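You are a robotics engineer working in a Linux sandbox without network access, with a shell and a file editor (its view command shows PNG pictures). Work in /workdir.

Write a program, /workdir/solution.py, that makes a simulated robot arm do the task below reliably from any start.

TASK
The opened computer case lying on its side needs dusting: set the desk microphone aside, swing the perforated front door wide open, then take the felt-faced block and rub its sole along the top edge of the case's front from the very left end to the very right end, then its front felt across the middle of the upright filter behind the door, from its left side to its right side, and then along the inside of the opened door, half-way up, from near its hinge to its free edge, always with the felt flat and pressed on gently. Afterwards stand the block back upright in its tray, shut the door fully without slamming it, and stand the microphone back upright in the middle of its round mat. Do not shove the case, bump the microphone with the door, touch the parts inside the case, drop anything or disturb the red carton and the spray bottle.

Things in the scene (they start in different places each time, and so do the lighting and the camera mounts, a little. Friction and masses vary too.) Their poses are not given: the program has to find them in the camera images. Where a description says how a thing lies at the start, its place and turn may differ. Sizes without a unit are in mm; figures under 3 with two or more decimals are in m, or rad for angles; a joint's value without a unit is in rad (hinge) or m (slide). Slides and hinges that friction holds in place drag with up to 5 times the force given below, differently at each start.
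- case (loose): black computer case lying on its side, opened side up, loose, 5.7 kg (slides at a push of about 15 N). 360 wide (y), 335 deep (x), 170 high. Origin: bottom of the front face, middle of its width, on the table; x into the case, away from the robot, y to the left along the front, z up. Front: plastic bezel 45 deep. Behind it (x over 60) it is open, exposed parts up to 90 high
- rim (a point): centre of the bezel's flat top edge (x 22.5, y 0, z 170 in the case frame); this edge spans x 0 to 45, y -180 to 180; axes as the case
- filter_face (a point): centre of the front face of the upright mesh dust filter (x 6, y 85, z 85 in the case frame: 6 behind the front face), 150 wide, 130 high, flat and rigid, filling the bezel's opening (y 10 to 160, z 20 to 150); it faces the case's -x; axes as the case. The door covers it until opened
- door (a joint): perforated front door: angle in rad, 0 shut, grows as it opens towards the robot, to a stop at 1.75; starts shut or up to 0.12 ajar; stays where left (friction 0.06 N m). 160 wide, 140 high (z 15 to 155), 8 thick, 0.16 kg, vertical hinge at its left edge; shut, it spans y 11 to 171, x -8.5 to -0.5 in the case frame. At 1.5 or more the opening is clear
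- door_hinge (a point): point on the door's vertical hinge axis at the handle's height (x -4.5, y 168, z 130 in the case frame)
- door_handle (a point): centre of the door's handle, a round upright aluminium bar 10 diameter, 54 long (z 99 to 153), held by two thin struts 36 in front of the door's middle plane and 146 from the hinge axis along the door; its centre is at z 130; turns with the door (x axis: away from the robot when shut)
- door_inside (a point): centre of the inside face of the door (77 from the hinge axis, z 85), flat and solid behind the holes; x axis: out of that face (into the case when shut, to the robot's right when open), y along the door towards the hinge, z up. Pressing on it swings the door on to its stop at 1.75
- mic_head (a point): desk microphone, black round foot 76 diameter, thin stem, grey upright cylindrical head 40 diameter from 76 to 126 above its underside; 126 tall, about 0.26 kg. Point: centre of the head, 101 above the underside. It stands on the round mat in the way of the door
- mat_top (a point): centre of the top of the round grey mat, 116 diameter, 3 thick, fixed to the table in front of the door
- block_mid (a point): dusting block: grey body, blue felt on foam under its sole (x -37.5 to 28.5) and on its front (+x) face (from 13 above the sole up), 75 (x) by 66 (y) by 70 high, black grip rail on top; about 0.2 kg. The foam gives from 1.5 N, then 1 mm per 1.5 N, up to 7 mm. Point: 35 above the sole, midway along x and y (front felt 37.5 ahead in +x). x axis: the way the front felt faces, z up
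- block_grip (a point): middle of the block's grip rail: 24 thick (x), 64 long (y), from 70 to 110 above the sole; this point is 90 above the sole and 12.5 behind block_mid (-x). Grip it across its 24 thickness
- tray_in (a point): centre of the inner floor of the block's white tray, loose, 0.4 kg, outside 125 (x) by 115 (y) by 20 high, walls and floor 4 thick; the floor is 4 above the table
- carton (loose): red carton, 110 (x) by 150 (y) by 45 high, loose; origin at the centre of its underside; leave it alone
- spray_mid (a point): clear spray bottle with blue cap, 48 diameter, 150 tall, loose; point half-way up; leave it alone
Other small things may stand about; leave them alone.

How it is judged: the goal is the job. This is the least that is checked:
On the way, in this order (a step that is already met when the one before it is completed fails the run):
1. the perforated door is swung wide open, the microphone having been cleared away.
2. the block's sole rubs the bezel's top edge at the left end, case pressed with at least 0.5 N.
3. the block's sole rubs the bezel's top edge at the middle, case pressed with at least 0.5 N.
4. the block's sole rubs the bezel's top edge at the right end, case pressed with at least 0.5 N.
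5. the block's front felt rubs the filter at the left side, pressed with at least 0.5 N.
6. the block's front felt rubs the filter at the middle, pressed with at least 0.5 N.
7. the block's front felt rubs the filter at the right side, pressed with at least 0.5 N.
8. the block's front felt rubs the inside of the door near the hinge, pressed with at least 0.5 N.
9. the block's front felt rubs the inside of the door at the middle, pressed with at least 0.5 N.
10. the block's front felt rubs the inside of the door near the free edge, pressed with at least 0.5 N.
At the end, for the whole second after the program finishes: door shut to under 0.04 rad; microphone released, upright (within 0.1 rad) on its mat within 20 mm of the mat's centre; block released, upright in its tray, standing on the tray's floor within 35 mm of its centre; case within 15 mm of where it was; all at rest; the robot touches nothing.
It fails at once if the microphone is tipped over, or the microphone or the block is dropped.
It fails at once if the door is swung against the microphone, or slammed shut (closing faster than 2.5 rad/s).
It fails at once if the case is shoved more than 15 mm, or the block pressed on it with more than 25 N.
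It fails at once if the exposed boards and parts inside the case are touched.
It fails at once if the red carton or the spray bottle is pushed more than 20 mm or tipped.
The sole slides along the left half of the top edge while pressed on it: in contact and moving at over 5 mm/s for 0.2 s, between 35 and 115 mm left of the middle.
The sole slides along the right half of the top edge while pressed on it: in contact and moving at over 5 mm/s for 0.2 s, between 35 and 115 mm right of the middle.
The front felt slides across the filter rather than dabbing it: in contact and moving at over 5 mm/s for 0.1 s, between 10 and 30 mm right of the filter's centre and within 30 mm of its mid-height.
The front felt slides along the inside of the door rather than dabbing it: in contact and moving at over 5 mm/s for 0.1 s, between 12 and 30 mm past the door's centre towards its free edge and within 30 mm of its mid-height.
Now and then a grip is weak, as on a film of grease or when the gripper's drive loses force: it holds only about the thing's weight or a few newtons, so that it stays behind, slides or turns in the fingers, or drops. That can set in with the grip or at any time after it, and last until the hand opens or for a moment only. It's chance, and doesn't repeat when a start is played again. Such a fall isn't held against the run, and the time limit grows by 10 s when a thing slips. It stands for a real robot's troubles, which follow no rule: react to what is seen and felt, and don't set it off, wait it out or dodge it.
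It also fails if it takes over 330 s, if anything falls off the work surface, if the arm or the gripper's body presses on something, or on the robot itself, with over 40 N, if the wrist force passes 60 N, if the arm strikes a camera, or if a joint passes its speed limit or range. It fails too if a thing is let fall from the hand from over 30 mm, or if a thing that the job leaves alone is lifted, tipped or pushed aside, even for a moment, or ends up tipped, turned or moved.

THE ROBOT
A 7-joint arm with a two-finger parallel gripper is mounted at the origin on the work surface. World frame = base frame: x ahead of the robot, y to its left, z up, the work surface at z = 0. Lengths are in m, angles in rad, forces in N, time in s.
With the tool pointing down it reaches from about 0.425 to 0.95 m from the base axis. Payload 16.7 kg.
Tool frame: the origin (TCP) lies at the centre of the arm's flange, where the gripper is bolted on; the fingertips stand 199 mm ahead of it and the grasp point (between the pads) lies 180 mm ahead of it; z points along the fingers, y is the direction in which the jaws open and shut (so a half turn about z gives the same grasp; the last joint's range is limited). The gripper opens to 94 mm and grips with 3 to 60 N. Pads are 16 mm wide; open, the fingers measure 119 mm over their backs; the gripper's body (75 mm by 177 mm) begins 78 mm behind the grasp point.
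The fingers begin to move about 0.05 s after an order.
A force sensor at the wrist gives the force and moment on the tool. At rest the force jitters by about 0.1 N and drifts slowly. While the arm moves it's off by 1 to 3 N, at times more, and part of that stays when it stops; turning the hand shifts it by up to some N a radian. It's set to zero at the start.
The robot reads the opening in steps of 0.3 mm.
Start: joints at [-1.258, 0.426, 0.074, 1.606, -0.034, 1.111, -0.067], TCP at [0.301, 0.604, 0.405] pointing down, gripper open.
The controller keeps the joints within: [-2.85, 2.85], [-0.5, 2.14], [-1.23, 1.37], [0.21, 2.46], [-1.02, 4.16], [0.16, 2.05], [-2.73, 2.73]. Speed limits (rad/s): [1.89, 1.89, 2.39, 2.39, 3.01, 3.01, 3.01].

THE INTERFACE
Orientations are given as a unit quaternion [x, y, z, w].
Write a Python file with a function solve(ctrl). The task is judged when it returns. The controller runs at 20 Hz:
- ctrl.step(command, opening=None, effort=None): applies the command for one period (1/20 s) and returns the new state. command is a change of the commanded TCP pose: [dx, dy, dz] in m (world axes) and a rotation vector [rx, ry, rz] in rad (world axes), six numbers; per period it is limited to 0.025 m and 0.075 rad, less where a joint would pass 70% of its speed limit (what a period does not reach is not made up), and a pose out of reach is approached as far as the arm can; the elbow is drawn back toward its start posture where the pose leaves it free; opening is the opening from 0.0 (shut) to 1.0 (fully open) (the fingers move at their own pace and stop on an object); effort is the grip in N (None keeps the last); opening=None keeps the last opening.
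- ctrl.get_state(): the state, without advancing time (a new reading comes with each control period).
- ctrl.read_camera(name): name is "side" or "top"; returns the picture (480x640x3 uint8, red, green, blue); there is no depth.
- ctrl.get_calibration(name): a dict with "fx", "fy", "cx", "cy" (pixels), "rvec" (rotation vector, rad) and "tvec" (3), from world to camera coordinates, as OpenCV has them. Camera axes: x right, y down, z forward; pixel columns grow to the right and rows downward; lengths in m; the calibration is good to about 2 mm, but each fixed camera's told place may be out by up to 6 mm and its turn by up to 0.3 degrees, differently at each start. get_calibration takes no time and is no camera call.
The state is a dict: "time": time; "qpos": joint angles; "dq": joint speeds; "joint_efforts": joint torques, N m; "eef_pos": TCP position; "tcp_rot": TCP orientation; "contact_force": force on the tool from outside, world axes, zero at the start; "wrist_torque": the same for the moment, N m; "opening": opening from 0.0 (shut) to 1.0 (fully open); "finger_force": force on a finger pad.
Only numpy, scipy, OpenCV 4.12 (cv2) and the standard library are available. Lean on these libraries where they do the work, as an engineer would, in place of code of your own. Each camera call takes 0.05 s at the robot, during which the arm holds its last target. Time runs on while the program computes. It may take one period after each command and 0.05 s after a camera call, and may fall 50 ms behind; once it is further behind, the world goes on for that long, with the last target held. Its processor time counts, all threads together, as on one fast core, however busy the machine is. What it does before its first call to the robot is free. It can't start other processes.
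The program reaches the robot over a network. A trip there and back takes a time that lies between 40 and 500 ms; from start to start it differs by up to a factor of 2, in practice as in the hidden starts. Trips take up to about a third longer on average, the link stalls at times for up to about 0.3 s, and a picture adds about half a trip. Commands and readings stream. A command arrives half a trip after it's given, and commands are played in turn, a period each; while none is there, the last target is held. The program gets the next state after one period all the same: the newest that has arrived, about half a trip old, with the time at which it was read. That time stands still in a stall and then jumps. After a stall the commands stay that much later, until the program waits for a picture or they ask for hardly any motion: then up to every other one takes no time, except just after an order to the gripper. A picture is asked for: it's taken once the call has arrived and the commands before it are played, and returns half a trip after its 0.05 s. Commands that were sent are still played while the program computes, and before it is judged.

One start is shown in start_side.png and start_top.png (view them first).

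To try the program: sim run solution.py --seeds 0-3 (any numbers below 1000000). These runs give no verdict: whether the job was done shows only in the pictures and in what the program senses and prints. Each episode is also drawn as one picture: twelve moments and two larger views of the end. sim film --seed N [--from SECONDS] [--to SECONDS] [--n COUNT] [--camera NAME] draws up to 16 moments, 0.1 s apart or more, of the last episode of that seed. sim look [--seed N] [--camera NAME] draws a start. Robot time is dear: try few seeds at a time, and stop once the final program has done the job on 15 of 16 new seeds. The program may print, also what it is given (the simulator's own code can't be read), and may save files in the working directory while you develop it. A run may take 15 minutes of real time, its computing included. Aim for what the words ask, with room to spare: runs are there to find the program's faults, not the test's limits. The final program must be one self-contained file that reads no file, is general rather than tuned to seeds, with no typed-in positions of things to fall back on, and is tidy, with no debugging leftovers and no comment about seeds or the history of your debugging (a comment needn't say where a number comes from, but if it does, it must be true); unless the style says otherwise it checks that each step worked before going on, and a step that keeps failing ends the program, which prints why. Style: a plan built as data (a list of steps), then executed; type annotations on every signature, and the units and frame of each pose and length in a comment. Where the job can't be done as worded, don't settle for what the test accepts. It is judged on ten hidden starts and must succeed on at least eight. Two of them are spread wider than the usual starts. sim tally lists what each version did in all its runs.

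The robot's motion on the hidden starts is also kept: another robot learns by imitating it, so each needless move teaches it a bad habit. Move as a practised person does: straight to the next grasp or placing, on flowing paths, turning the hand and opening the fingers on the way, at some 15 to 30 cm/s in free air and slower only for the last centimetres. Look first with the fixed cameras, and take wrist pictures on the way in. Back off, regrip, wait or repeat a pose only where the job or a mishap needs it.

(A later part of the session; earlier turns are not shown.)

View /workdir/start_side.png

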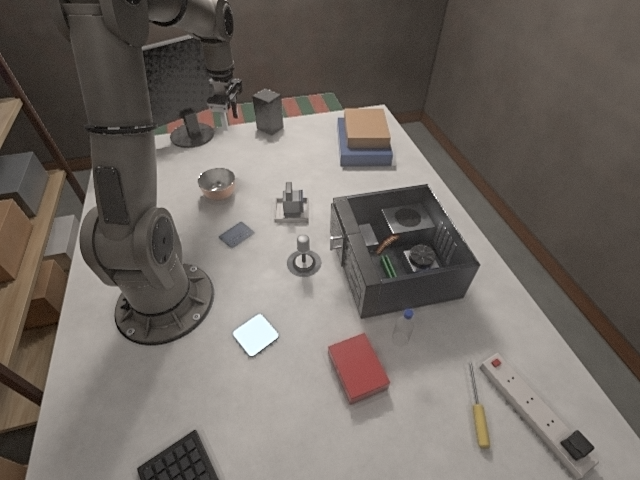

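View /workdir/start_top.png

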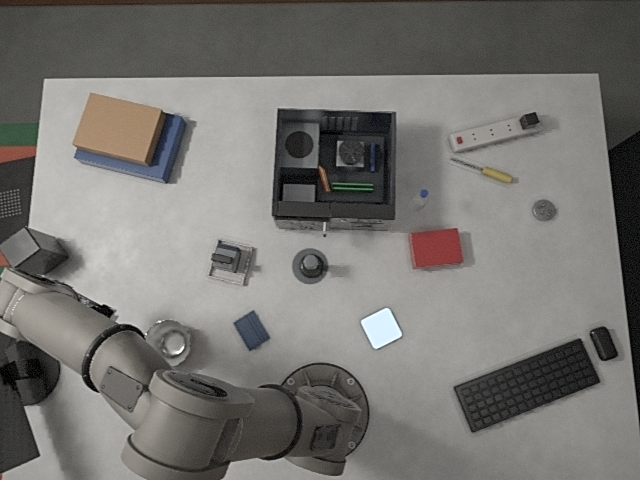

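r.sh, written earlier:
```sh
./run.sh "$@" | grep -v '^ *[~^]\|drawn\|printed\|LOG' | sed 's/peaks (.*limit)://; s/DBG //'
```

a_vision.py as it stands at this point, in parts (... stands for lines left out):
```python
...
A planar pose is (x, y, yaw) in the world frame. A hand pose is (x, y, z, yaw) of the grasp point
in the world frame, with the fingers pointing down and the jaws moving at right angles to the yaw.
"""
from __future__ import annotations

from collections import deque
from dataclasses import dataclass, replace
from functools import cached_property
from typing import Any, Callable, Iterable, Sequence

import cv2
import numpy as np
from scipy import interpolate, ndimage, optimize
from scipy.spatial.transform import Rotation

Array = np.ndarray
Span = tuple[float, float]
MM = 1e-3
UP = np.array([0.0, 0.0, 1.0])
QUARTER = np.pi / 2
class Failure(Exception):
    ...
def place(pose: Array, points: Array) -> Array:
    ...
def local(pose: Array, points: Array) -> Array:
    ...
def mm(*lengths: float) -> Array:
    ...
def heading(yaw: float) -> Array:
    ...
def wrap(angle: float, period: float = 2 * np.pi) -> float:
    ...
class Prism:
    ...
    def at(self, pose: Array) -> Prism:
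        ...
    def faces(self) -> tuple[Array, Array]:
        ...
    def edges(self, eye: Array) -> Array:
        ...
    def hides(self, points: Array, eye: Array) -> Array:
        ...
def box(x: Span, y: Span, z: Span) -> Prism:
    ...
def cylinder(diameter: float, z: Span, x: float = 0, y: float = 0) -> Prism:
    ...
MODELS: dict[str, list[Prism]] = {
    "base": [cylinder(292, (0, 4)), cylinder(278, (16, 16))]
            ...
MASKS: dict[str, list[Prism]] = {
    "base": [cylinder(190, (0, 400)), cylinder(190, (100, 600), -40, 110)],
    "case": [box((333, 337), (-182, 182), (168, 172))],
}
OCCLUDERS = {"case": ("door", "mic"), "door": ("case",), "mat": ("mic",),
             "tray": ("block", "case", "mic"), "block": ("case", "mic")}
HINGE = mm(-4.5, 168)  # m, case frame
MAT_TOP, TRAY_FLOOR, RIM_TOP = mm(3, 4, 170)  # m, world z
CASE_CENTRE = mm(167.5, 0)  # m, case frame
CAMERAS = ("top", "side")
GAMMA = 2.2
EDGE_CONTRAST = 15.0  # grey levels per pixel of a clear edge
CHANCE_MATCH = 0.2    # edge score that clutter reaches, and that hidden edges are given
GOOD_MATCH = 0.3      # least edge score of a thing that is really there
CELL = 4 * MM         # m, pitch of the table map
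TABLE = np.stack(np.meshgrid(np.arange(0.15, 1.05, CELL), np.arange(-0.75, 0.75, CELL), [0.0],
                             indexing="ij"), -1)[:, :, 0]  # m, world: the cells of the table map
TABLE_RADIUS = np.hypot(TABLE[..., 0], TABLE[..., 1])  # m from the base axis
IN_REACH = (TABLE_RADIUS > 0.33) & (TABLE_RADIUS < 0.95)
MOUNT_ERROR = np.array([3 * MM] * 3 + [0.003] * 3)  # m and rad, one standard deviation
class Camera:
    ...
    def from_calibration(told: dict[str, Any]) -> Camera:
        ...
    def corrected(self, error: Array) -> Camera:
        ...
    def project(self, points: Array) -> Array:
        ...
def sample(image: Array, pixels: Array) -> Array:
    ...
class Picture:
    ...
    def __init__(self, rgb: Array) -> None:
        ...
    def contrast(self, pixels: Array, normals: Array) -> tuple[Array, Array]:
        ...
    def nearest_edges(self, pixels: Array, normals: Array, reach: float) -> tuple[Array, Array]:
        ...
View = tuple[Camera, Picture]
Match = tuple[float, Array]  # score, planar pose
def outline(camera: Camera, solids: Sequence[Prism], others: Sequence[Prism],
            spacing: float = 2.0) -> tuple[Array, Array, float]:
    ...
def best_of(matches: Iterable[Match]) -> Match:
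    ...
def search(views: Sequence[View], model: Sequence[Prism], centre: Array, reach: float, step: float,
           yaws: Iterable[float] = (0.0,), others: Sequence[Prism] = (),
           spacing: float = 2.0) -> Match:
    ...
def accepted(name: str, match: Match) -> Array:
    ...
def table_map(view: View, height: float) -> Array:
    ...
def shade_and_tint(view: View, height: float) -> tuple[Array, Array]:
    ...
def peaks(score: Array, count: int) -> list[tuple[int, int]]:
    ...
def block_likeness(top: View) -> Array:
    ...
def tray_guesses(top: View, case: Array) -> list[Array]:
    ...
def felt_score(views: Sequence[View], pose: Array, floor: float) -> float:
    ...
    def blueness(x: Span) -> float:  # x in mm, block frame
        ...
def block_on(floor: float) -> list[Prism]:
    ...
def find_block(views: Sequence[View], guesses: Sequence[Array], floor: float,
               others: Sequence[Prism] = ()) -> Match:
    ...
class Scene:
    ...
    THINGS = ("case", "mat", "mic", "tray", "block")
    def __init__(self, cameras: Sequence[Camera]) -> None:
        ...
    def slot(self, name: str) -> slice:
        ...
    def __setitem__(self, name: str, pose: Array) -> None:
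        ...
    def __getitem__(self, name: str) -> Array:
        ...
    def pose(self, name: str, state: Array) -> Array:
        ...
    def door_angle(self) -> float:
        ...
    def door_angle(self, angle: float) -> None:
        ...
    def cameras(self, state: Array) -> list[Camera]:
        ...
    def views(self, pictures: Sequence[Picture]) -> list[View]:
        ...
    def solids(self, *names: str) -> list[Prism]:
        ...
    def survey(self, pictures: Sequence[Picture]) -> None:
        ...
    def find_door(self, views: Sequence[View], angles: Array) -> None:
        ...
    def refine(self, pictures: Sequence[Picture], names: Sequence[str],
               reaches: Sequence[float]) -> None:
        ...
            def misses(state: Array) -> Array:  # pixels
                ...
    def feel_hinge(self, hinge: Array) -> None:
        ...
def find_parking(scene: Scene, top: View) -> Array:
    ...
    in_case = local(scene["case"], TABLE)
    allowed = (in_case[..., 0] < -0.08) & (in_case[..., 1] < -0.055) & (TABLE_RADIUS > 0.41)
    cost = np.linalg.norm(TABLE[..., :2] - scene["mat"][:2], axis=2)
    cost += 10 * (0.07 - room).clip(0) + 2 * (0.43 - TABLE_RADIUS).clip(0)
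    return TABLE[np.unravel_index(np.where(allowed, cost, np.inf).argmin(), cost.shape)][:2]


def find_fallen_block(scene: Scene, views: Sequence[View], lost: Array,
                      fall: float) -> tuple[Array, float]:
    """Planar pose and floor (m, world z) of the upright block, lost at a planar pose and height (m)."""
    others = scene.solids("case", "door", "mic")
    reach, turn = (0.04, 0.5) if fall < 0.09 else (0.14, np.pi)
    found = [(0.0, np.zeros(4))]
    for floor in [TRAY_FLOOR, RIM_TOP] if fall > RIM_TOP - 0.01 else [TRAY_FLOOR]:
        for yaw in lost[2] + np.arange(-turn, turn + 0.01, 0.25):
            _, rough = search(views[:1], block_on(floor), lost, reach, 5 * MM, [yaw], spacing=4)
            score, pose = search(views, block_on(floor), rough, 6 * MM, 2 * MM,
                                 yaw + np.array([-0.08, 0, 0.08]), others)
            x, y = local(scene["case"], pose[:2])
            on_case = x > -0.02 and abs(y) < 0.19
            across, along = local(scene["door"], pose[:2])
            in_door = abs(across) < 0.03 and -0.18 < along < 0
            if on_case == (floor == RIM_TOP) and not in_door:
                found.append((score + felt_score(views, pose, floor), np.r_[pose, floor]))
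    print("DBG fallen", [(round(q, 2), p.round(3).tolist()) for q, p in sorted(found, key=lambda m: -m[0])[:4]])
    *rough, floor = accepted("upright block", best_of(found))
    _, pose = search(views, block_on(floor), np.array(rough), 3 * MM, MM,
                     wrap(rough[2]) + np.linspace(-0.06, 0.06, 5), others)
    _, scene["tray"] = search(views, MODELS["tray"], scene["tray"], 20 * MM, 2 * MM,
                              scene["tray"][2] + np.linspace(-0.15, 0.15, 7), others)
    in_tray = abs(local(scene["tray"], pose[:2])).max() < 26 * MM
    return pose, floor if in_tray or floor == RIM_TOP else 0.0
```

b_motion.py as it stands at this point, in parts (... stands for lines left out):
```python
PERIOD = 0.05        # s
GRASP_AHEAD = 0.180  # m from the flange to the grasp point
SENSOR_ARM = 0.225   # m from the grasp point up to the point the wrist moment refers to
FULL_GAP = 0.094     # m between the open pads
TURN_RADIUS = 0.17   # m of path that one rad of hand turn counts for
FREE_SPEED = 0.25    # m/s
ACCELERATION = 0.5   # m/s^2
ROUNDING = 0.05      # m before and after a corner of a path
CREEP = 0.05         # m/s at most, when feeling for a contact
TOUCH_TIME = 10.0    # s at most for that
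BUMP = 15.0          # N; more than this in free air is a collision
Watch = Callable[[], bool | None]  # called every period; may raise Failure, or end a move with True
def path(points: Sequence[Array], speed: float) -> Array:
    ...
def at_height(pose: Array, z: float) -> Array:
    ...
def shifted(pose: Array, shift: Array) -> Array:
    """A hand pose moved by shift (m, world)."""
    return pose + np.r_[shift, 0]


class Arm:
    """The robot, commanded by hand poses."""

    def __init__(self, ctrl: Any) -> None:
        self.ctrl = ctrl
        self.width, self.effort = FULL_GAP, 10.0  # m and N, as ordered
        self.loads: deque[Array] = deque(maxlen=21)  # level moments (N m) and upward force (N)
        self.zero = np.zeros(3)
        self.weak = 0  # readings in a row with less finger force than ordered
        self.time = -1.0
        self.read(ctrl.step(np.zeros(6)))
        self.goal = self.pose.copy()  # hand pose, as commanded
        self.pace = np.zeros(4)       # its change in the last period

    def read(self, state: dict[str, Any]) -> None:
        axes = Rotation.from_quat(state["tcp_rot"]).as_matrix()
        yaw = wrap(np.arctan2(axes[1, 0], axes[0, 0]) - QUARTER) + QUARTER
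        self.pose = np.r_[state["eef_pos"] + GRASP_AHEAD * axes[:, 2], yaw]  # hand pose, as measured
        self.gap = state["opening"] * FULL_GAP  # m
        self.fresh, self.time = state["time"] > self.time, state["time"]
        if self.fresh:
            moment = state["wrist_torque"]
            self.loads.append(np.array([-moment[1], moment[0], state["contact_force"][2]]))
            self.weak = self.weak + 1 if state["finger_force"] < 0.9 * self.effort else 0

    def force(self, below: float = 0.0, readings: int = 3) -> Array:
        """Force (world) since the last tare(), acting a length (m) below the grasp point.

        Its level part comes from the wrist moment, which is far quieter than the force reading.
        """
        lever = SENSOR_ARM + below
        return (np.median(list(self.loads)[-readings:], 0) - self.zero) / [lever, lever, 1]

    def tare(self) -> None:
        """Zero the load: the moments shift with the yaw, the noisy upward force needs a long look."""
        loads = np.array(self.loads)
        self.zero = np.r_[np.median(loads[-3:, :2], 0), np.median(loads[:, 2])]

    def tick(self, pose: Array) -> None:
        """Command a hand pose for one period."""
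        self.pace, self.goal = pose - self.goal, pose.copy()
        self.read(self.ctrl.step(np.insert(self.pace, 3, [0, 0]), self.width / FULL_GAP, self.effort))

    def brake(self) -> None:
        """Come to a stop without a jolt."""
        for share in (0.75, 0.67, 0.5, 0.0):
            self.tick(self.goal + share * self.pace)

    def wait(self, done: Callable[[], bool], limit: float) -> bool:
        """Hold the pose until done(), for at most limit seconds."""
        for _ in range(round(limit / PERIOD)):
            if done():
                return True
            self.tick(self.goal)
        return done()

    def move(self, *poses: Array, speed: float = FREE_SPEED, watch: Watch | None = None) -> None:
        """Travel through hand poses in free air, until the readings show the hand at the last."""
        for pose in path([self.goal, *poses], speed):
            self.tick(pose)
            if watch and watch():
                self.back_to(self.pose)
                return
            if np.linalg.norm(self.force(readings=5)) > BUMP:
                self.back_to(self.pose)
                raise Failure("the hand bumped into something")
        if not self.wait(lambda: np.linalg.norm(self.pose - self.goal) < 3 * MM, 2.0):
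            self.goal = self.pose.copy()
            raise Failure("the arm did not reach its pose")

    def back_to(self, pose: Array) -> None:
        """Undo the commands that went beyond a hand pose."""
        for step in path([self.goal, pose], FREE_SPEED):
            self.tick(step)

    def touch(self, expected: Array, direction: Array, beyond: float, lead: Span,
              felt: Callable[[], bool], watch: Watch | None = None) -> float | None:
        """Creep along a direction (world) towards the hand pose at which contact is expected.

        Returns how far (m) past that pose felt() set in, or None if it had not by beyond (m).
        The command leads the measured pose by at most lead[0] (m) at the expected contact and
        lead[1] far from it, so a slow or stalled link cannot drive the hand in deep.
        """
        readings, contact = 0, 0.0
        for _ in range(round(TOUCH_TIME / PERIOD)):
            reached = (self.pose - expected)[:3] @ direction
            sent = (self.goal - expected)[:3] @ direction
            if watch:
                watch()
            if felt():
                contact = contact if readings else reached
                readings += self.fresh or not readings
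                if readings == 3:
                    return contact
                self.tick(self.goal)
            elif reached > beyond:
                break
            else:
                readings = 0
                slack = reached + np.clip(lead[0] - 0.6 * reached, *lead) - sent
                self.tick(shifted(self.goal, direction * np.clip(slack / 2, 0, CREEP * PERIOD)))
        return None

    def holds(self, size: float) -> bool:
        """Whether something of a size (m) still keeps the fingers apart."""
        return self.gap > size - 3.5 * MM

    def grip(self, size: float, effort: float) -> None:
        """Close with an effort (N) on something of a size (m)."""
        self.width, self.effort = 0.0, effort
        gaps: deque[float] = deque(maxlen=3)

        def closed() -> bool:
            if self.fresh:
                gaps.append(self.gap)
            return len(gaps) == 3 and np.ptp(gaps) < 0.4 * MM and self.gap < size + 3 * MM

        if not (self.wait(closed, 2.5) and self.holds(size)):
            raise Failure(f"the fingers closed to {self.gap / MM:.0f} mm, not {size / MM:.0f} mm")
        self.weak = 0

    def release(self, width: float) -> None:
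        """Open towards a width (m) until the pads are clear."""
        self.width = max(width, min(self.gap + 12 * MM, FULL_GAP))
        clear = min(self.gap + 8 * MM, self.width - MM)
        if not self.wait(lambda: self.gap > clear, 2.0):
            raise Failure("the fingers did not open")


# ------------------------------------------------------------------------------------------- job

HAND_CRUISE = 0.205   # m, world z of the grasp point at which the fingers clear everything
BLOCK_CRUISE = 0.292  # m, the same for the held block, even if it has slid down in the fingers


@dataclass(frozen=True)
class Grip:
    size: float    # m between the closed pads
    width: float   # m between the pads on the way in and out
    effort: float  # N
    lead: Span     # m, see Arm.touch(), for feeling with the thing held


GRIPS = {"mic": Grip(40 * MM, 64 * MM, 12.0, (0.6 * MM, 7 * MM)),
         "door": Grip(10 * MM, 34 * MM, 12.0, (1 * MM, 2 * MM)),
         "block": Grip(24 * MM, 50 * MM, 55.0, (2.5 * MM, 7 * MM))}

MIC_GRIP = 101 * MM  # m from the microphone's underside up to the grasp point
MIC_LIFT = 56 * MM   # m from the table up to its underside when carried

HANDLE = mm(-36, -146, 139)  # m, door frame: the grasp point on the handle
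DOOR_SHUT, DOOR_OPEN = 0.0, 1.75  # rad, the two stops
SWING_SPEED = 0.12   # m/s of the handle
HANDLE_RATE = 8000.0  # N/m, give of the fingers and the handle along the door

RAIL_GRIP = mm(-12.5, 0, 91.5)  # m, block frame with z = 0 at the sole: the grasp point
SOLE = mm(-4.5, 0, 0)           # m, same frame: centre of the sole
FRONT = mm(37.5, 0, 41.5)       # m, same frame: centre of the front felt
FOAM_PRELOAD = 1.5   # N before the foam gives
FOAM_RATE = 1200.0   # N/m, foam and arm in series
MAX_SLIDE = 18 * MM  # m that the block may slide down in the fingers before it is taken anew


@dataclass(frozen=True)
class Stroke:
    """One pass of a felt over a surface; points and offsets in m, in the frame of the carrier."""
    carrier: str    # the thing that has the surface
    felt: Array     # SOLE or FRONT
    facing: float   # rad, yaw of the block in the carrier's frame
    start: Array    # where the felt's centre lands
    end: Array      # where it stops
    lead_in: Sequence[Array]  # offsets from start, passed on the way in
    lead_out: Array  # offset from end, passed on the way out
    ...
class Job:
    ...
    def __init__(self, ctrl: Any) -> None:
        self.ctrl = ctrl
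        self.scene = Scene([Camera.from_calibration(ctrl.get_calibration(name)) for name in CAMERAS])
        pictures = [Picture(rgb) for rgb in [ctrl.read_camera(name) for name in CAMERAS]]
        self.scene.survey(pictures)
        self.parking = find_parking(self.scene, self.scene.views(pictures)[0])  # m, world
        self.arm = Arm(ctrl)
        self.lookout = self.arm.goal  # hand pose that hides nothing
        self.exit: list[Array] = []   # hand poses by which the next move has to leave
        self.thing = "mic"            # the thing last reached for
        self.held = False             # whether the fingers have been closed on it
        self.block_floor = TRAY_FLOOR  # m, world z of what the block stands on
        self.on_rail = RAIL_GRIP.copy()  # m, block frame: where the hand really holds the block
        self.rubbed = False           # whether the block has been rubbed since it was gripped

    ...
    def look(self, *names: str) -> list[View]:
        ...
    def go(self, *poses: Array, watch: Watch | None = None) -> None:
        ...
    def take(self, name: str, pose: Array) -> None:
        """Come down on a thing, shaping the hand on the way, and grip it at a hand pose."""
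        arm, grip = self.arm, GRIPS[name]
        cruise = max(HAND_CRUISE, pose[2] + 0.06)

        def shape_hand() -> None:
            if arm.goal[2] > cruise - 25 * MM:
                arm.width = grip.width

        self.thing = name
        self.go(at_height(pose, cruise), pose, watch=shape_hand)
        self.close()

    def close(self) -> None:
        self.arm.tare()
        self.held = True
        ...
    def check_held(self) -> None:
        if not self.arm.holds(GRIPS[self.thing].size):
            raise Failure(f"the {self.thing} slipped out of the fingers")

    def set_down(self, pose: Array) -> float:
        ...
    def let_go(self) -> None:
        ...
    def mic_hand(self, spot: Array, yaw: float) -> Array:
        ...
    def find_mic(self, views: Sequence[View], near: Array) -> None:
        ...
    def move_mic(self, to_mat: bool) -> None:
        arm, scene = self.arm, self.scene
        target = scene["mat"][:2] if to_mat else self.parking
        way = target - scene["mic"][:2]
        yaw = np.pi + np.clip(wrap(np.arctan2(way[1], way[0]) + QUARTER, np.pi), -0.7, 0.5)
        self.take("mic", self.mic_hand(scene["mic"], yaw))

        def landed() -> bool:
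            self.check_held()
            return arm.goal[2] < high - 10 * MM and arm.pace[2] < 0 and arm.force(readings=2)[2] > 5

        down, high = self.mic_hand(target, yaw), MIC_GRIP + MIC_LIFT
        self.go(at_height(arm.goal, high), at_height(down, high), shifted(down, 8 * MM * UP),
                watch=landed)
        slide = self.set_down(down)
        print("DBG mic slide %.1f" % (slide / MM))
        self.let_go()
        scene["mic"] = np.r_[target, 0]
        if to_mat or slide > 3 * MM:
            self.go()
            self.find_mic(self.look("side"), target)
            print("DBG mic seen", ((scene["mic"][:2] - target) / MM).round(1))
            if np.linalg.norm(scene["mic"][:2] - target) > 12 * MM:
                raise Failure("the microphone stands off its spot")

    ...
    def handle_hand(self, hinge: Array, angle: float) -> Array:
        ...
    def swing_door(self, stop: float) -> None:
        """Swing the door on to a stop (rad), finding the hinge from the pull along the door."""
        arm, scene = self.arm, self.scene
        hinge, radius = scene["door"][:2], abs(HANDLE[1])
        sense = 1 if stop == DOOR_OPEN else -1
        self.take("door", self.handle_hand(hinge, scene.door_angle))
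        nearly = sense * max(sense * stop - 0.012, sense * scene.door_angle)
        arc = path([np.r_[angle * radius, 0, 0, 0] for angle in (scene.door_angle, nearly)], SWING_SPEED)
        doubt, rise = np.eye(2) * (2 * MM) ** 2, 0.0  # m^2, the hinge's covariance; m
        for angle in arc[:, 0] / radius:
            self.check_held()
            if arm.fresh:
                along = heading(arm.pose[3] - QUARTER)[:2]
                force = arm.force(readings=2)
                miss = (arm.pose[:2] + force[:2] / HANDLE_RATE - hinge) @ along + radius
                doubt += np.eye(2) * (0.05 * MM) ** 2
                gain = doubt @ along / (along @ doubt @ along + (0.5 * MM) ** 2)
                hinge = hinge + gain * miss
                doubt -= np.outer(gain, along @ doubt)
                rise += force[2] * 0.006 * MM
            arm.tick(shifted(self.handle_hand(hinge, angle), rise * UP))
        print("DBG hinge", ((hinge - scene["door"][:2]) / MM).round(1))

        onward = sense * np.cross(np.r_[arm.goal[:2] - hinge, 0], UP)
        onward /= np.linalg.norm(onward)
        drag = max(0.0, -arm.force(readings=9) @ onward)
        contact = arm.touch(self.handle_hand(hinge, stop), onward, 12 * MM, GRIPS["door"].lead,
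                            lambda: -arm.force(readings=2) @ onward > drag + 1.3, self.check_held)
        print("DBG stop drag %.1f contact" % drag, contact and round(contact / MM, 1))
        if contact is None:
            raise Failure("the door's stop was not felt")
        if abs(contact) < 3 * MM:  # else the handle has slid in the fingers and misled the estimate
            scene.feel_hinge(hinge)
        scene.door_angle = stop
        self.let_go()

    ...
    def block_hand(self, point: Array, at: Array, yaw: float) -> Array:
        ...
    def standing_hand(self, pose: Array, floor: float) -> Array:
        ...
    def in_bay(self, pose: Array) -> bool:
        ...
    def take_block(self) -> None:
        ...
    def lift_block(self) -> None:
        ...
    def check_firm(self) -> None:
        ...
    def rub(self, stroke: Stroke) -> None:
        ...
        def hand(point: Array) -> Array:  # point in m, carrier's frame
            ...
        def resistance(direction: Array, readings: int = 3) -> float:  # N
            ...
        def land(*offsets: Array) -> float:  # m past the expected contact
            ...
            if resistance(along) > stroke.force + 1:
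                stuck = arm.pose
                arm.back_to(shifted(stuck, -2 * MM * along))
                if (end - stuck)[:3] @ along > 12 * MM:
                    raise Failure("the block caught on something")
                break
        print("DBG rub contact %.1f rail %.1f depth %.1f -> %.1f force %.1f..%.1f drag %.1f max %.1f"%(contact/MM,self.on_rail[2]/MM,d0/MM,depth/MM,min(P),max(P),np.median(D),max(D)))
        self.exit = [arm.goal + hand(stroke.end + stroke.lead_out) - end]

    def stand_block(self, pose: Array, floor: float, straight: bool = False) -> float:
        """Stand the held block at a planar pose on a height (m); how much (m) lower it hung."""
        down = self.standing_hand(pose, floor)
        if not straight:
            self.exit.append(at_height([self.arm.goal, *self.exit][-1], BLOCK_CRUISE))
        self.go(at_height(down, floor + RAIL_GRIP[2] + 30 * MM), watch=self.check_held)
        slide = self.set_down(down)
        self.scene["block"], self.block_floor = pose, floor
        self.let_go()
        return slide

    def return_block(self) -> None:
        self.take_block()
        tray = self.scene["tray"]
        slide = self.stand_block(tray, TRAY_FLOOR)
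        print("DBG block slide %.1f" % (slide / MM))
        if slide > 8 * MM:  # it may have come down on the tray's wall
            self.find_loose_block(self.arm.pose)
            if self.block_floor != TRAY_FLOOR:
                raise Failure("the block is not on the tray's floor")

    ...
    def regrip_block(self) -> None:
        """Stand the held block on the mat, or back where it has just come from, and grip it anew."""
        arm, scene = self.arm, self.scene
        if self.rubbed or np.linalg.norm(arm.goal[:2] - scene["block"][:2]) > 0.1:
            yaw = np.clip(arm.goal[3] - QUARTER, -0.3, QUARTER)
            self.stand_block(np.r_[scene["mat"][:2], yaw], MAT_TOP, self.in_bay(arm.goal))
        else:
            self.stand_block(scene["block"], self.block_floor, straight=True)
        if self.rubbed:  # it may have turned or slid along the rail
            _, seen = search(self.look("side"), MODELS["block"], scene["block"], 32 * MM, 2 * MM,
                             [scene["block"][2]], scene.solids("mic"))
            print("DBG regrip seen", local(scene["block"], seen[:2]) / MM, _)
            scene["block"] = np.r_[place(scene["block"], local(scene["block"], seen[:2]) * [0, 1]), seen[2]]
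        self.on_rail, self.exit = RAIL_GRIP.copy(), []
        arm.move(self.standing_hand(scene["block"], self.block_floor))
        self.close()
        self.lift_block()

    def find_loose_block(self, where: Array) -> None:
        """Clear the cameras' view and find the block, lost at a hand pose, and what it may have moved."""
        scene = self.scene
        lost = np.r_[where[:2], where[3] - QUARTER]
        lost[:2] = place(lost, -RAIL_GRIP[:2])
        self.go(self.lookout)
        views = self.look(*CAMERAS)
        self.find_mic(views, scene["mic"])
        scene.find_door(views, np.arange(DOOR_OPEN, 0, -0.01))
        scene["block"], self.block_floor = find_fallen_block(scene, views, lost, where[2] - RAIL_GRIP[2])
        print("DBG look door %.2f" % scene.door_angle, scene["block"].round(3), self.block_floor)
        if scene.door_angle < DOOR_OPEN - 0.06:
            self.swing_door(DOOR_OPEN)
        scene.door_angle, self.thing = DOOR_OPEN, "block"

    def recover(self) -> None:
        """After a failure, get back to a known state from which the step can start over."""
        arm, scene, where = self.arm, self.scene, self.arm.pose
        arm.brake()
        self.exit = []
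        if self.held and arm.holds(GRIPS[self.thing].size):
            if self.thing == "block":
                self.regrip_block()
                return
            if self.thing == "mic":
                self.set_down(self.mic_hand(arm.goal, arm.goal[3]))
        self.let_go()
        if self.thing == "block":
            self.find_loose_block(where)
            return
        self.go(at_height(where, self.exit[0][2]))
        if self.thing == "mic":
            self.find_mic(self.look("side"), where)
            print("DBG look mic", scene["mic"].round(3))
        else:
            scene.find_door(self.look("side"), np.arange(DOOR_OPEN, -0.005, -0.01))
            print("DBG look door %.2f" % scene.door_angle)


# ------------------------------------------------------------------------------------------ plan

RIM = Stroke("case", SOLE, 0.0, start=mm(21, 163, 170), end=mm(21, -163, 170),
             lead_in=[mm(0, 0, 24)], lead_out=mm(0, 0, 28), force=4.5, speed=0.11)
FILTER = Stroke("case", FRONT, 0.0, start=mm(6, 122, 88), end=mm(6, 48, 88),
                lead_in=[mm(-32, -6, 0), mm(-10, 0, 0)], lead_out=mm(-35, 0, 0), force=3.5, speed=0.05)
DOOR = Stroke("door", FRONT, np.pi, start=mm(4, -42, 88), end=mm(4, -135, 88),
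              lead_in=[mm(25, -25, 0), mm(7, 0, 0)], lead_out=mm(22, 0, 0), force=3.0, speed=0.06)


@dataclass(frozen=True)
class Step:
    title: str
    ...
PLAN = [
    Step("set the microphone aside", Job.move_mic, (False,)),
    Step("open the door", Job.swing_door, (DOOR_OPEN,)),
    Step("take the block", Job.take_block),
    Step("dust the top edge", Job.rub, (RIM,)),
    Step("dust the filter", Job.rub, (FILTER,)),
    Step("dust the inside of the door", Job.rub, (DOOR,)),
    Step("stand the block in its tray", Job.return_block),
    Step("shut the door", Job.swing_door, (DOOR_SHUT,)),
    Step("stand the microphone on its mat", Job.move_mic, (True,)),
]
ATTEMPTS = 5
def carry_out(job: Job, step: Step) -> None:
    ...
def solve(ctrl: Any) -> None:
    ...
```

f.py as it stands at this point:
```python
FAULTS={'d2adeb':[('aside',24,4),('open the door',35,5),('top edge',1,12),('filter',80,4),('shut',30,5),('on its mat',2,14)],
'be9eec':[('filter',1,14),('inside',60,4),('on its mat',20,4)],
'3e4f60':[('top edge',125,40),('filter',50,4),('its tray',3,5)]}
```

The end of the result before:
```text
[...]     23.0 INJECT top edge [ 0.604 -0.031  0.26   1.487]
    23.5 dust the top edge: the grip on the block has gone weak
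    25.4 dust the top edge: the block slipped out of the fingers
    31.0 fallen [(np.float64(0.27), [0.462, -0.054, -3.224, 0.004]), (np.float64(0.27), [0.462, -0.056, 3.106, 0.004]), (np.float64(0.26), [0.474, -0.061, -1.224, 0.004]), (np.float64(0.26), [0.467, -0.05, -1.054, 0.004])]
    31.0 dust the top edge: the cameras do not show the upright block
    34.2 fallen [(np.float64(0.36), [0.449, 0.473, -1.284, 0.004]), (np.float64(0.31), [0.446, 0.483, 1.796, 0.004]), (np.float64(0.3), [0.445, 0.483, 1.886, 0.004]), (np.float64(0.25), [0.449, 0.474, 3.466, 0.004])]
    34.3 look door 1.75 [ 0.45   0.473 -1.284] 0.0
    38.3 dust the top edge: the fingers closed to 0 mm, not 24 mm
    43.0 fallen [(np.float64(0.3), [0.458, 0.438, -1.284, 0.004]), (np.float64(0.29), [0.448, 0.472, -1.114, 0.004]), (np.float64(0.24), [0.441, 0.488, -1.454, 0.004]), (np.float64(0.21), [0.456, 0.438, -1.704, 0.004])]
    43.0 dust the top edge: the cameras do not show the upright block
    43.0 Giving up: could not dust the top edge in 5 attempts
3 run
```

```bash
cd /workdir; cat > ed.py <<'E'
class F:
    def __init__(s,p): s.p=p; s.s=open(p).read()
    def rep(s,a,b):
        assert a in s.s,a
        s.s=s.s.replace(a,b); open(s.p,'w').write(s.s)
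    def between(s,a,b,new):
        i=s.s.index(a); j=s.s.index(b,i) if b else len(s.s); s.s=s.s[:i]+new+s.s[j:]; open(s.p,'w').write(s.s)
E
python3 - <<'E'
from ed import F
v=F('a_vision.py')
v.between("def find_fallen_block","    *rough, floor",'''def find_fallen_block(scene: Scene, views: Sequence[View], lost: Array) -> tuple[Array, float]:
    """Planar pose and floor (m, world z) of the upright block, which was lost at a planar pose."""
    others = scene.solids("case", "door", "mic")
    found = [(0.0, np.zeros(4))]
    for reach, turn in ((0.04, 0.5), (0.15, np.pi)):  # m, rad: close by, then farther afield
        for floor, yaw in product((TRAY_FLOOR, RIM_TOP), lost[2] + np.arange(-turn, turn + 0.01, 0.25)):
            _, rough = search(views[:1], block_on(floor), lost, reach, 5 * MM, [yaw], spacing=4)
            x, y = local(scene["case"], rough[:2])
            on_case = x > -0.02 and abs(y) < 0.19
            across, along = local(scene["door"], rough[:2])
            in_door = abs(across) < 0.03 and -0.18 < along < 0
            if on_case == (floor == RIM_TOP) and not in_door:
                score, pose = search(views, block_on(floor), rough, 6 * MM, 2 * MM,
                                     yaw + np.array([-0.08, 0, 0.08]), others)
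                found.append((score + felt_score(views, pose, floor), np.r_[pose, floor]))
        if best_of(found)[0] > 1.5 * GOOD_MATCH:
            break
    print("DBG fallen", reach, [(round(float(q), 2), p.round(3).tolist()) for q, p in sorted(found, key=lambda m: -m[0])[:4]])
''')
v.rep("from functools import cached_property\n","from functools import cached_property\nfrom itertools import product\n")
m=F('b_motion.py')
m.rep("find_fallen_block(scene, views, lost, where[2] - RAIL_GRIP[2])","find_fallen_block(scene, views, lost)")
m.rep("def find_loose_block(self, where: Array)","def find_loose_block(self)")
m.rep(", lost at a hand pose, and"," and")
m.rep("lost = np.r_[where[:2], where[3] - QUARTER]","lost = np.r_[self.last_hold[:2], self.last_hold[3] - QUARTER]")
m.rep("self.find_loose_block(self.arm.pose)","self.find_loose_block()");m.rep("self.find_loose_block(where)","self.find_loose_block()")
m.rep("arm, scene, where = self.arm, self.scene, self.arm.pose","arm, scene = self.arm, self.scene")
m.rep("at_height(where,","at_height(self.last_hold,");m.rep('"side"), where)','"side"), self.last_hold)')
m.rep("        self.thing = name\n","        self.thing, self.last_hold = name, pose\n")
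m.rep('''slipped out of the fingers")
''','''slipped out of the fingers")
        self.last_hold = self.arm.pose
''')
m.rep('''        self.held = False             # whether''','''        self.last_hold = self.lookout  # hand pose at which it was last held, or meant to be
        self.held = False             # whether''')
m.rep("abs(contact) < 3 * MM","abs(contact) < 1.8 * MM")
m.rep("    lead_out: Array  # offset from end, passed on the way out","    lead_out: Sequence[Array]  # offsets from end, passed on the way out")
m.rep("[arm.goal + hand(stroke.end + stroke.lead_out) - end]","[hand(stroke.end + offset) for offset in stroke.lead_out]")
m.rep("lead_out=mm(0, 0, 28)","lead_out=[mm(0, 0, 30), mm(0, 90, 30)]");m.rep("lead_out=mm(-35, 0, 0)","lead_out=[mm(-35, 0, 0)]");m.rep("lead_out=mm(22, 0, 0)","lead_out=[mm(22, 0, 0)]")
m.rep('''        self.go(at_height(down, floor + RAIL_GRIP[2] + 30 * MM), watch=self.check_held)
''','''        above = floor + RAIL_GRIP[2] + 30 * MM
        self.go(at_height(down, min(above, self.arm.goal[2]) if straight else above), watch=self.check_held)
''')
m.between('''        """Stand the held block on the mat, or''','''            print("DBG regrip''','''        """Stand the held block on the nearest safe spot and grip it anew."""
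        arm, scene = self.arm, self.scene
        case, yaw = scene["case"], arm.goal[3] - QUARTER
        x, y = local(case, arm.goal[:2])
        if abs(x - 0.013) < 0.02 and abs(y) < 0.17 and abs(yaw - case[2]) < 0.1:
            spot = place(case, np.array([25 * MM, np.clip(y, -0.155, 0.155)]))
            self.stand_block(np.r_[spot, case[2]], RIM_TOP, straight=True)
        elif not self.rubbed and np.linalg.norm(arm.goal[:2] - scene["block"][:2]) < 0.1:
            self.stand_block(scene["block"], self.block_floor, straight=True)
        else:
            self.stand_block(np.r_[scene["mat"][:2], np.clip(yaw, -0.3, QUARTER)], MAT_TOP,
                             straight=self.in_bay(arm.goal))
        if self.rubbed:  # it may have turned or slid along the rail
            _, seen = search(self.look("side"), block_on(self.block_floor), scene["block"], 32 * MM,
                             2 * MM, [scene["block"][2]], scene.solids("mic"))
''')
i=F('inj.py'); i.rep("size+.001","size+.004")
E
cat > f.py <<'E'
FAULTS={'d2adeb':[('open the door',35,6),('top edge',115,3),('filter',80,5),('inside',65,5),('shut',30,6)],
'be9eec':[('filter',1,8),('filter',85,5),('inside',60,5)],
'3e4f60':[('top edge',100,14),('filter',50,5),('its tray',3,5)]}
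E
bash r.sh 0-2 a_vision.py b_motion.py f.py inj.py
```

```text
seed 0: ran (43.98 s, 1.55 s of it while the program computed)
   {'wrist_N': 42.13, 'joint_speed': 0.35}
    7.2 mic slide 0.2
    11.0 INJECT open the door [0.472 0.185 0.139 2.101]
    11.7 open the door: the door slipped out of the fingers
    13.7 look door 0.99
    16.9 hinge [-1.4  0.6]
    17.8 stop drag 2.0 contact 1.7
    26.4 INJECT top edge [0.62  0.097 0.26  1.472]
    28.4 rub contact 0.2 rail 91.5 depth 1.6 -> 3.7 force 1.1..5.6 drag 1.3 max 1.6
    31.8 dust the filter: the hand bumped into something
    32.5 INJECT filter [0.536 0.178 0.28  1.47 ]
    33.3 dust the filter: the block slipped out of the fingers
    38.0 dust the filter: the cameras do not show the door
    40.4 dust the filter: the cameras do not show the door
    42.6 dust the filter: the cameras do not show the door
    42.6 Giving up: could not dust the filter in 5 attempts
seed 1: ran (79.88 s, 9.19 s of it while the program computed)
   {'wrist_N': 16.59, 'joint_speed': 0.43}
    7.3 mic slide 0.2
    12.5 hinge [ 0.1 -0.2]
    12.9 stop drag 2.2 contact 0.5
    27.4 rub contact 0.8 rail 91.5 depth 1.5 -> 1.4 force 2.7..5.5 drag 1.1 max 1.2
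    27.4 INJECT filter [ 0.544 -0.049  0.261  1.66 ]
    27.9 dust the filter: the grip on the block has gone weak
    29.2 regrip seen [  1.66310833 -26.25326781] 0.4058451389154115
    32.5 INJECT filter [0.431 0.221 0.169 1.66 ]
    33.0 dust the filter: the grip on the block has gone weak
    36.9 fallen 0.04 [(0.45, [0.461, 0.235, 0.009, 0.004]), (0.44, [0.463, 0.241, -0.081, 0.004]), (0.38, [0.465, 0.235, 0.259, 0.004]), (0.34, [0.472, 0.236, -0.331, 0.004])]
    37.0 look door 1.75 [0.462 0.235 0.009] 0.0
    44.2 rub contact 1.0 rail 97.5 depth 2.3 -> 2.0 force 2.8..3.9 drag 0.6 max 0.6
    47.1 INJECT inside [0.43  0.232 0.144 3.052]
    47.6 dust the inside of the door: the grip on the block has gone weak
    52.6 fallen 0.15 [(0.29, [0.425, 0.338, 4.17, 0.004]), (0.26, [0.486, 0.333, -0.99, 0.004]), (0.25, [0.428, 0.338, -1.74, 0.004]), (0.25, [0.429, 0.338, 4.51, 0.004])]
    52.6 dust the inside of the door: the cameras do not show the upright block
    57.1 fallen 0.15 [(0.31, [0.425, 0.336, 4.17, 0.004]), (0.25, [0.43, 0.338, -1.74, 0.004]), (0.23, [0.431, 0.34, 4.59, 0.004]), (0.23, [0.441, 0.345, -1.24, 0.004])]
    57.2 look door 1.75 [ 0.425  0.336 -2.054] 0.0
    61.7 dust the inside of the door: the fingers closed to 0 mm, not 24 mm
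    67.8 fallen 0.15 [(0.34, [0.423, 0.332, -2.054, 0.004]), (0.3, [0.424, 0.337, -2.115, 0.004]), (0.27, [0.429, 0.337, -1.945, 0.004]), (0.25, [0.395, 0.356, -3.275, 0.004])]
    67.9 look door 1.75 [ 0.426  0.334 -1.994] 0.0
    72.4 dust the inside of the door: the fingers closed to 0 mm, not 24 mm
    78.6 fallen 0.15 [(0.29, [0.428, 0.335, -1.994, 0.004]), (0.29, [0.422, 0.338, -2.055, 0.004]), (0.24, [0.429, 0.337, -1.885, 0.004]), (0.22, [0.395, 0.356, -3.305, 0.004])]
    78.6 dust the inside of the door: the cameras do not show the upright block
    78.6 Giving up: could not dust the inside of the door in 5 attempts
seed 2: ran (94.08 s, 3.62 s of it while the program computed)
   {'wrist_N': 14.41, 'joint_speed': 0.42}
    7.3 mic slide 0.2
    12.5 hinge [-1.  -0.4]
    13.0 stop drag 1.1 contact -0.9
    21.6 INJECT top edge [0.616 0.122 0.26  1.487]
    22.1 dust the top edge: the grip on the block has gone weak
    22.7 dust the top edge: the block slipped out of the fingers
    29.8 fallen 0.15 [(0.58, [0.63, 0.119, -0.055, 0.17]), (0.43, [0.63, 0.118, 3.025, 0.17]), (0.41, [0.603, 0.12, -3.225, 0.17]), (0.33, [0.684, 0.066, 2.855, 0.17])]
    29.9 look door 1.75 [ 0.63   0.118 -0.115] 0.17
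    35.8 dust the top edge: the grip on the block has gone weak
    45.3 rub contact 1.8 rail 91.5 depth 3.1 -> 3.3 force 3.3..6.0 drag 1.5 max 1.8
    47.8 INJECT filter [0.539 0.117 0.138 1.487]
    48.3 dust the filter: the grip on the block has gone weak
    53.4 fallen 0.04 [(0.51, [0.565, 0.123, -0.254, 0.004]), (0.46, [0.562, 0.131, 0.086, 0.004]), (0.3, [0.563, 0.121, -0.504, 0.004]), (0.24, [0.573, 0.144, 0.416, 0.004])]
    53.5 look door 1.75 [ 0.566  0.124 -0.194] 0.0
    60.9 rub contact -0.1 rail 97.5 depth 0.9 -> 0.4 force 3.5..3.9 drag 0.7 max 0.9
    65.1 rub contact -0.1 rail 97.5 depth 1.3 -> 1.5 force 2.4..3.0 drag 0.8 max 0.9
    65.2 INJECT its tray [0.457 0.139 0.144 2.879]
    65.8 stand the block in its tray: the block slipped out of the fingers
    70.4 fallen 0.04 [(0.54, [0.455, 0.143, 1.387, 0.004]), (0.5, [0.456, 0.144, 1.477, 0.004]), (0.25, [0.453, 0.159, 1.727, 0.004]), (0.0, [0.0, 0.0, 0.0, 0.0])]
    70.5 look door 1.75 [0.455 0.142 1.417] 0.0
    79.8 block slide 1.6
    85.4 hinge [0.2 0.8]
    85.9 stop drag 0.2 contact 0.4
    91.0 mic slide 0.4
    92.7 mic seen [2. 3.]
    92.7 Done.
3 run
```

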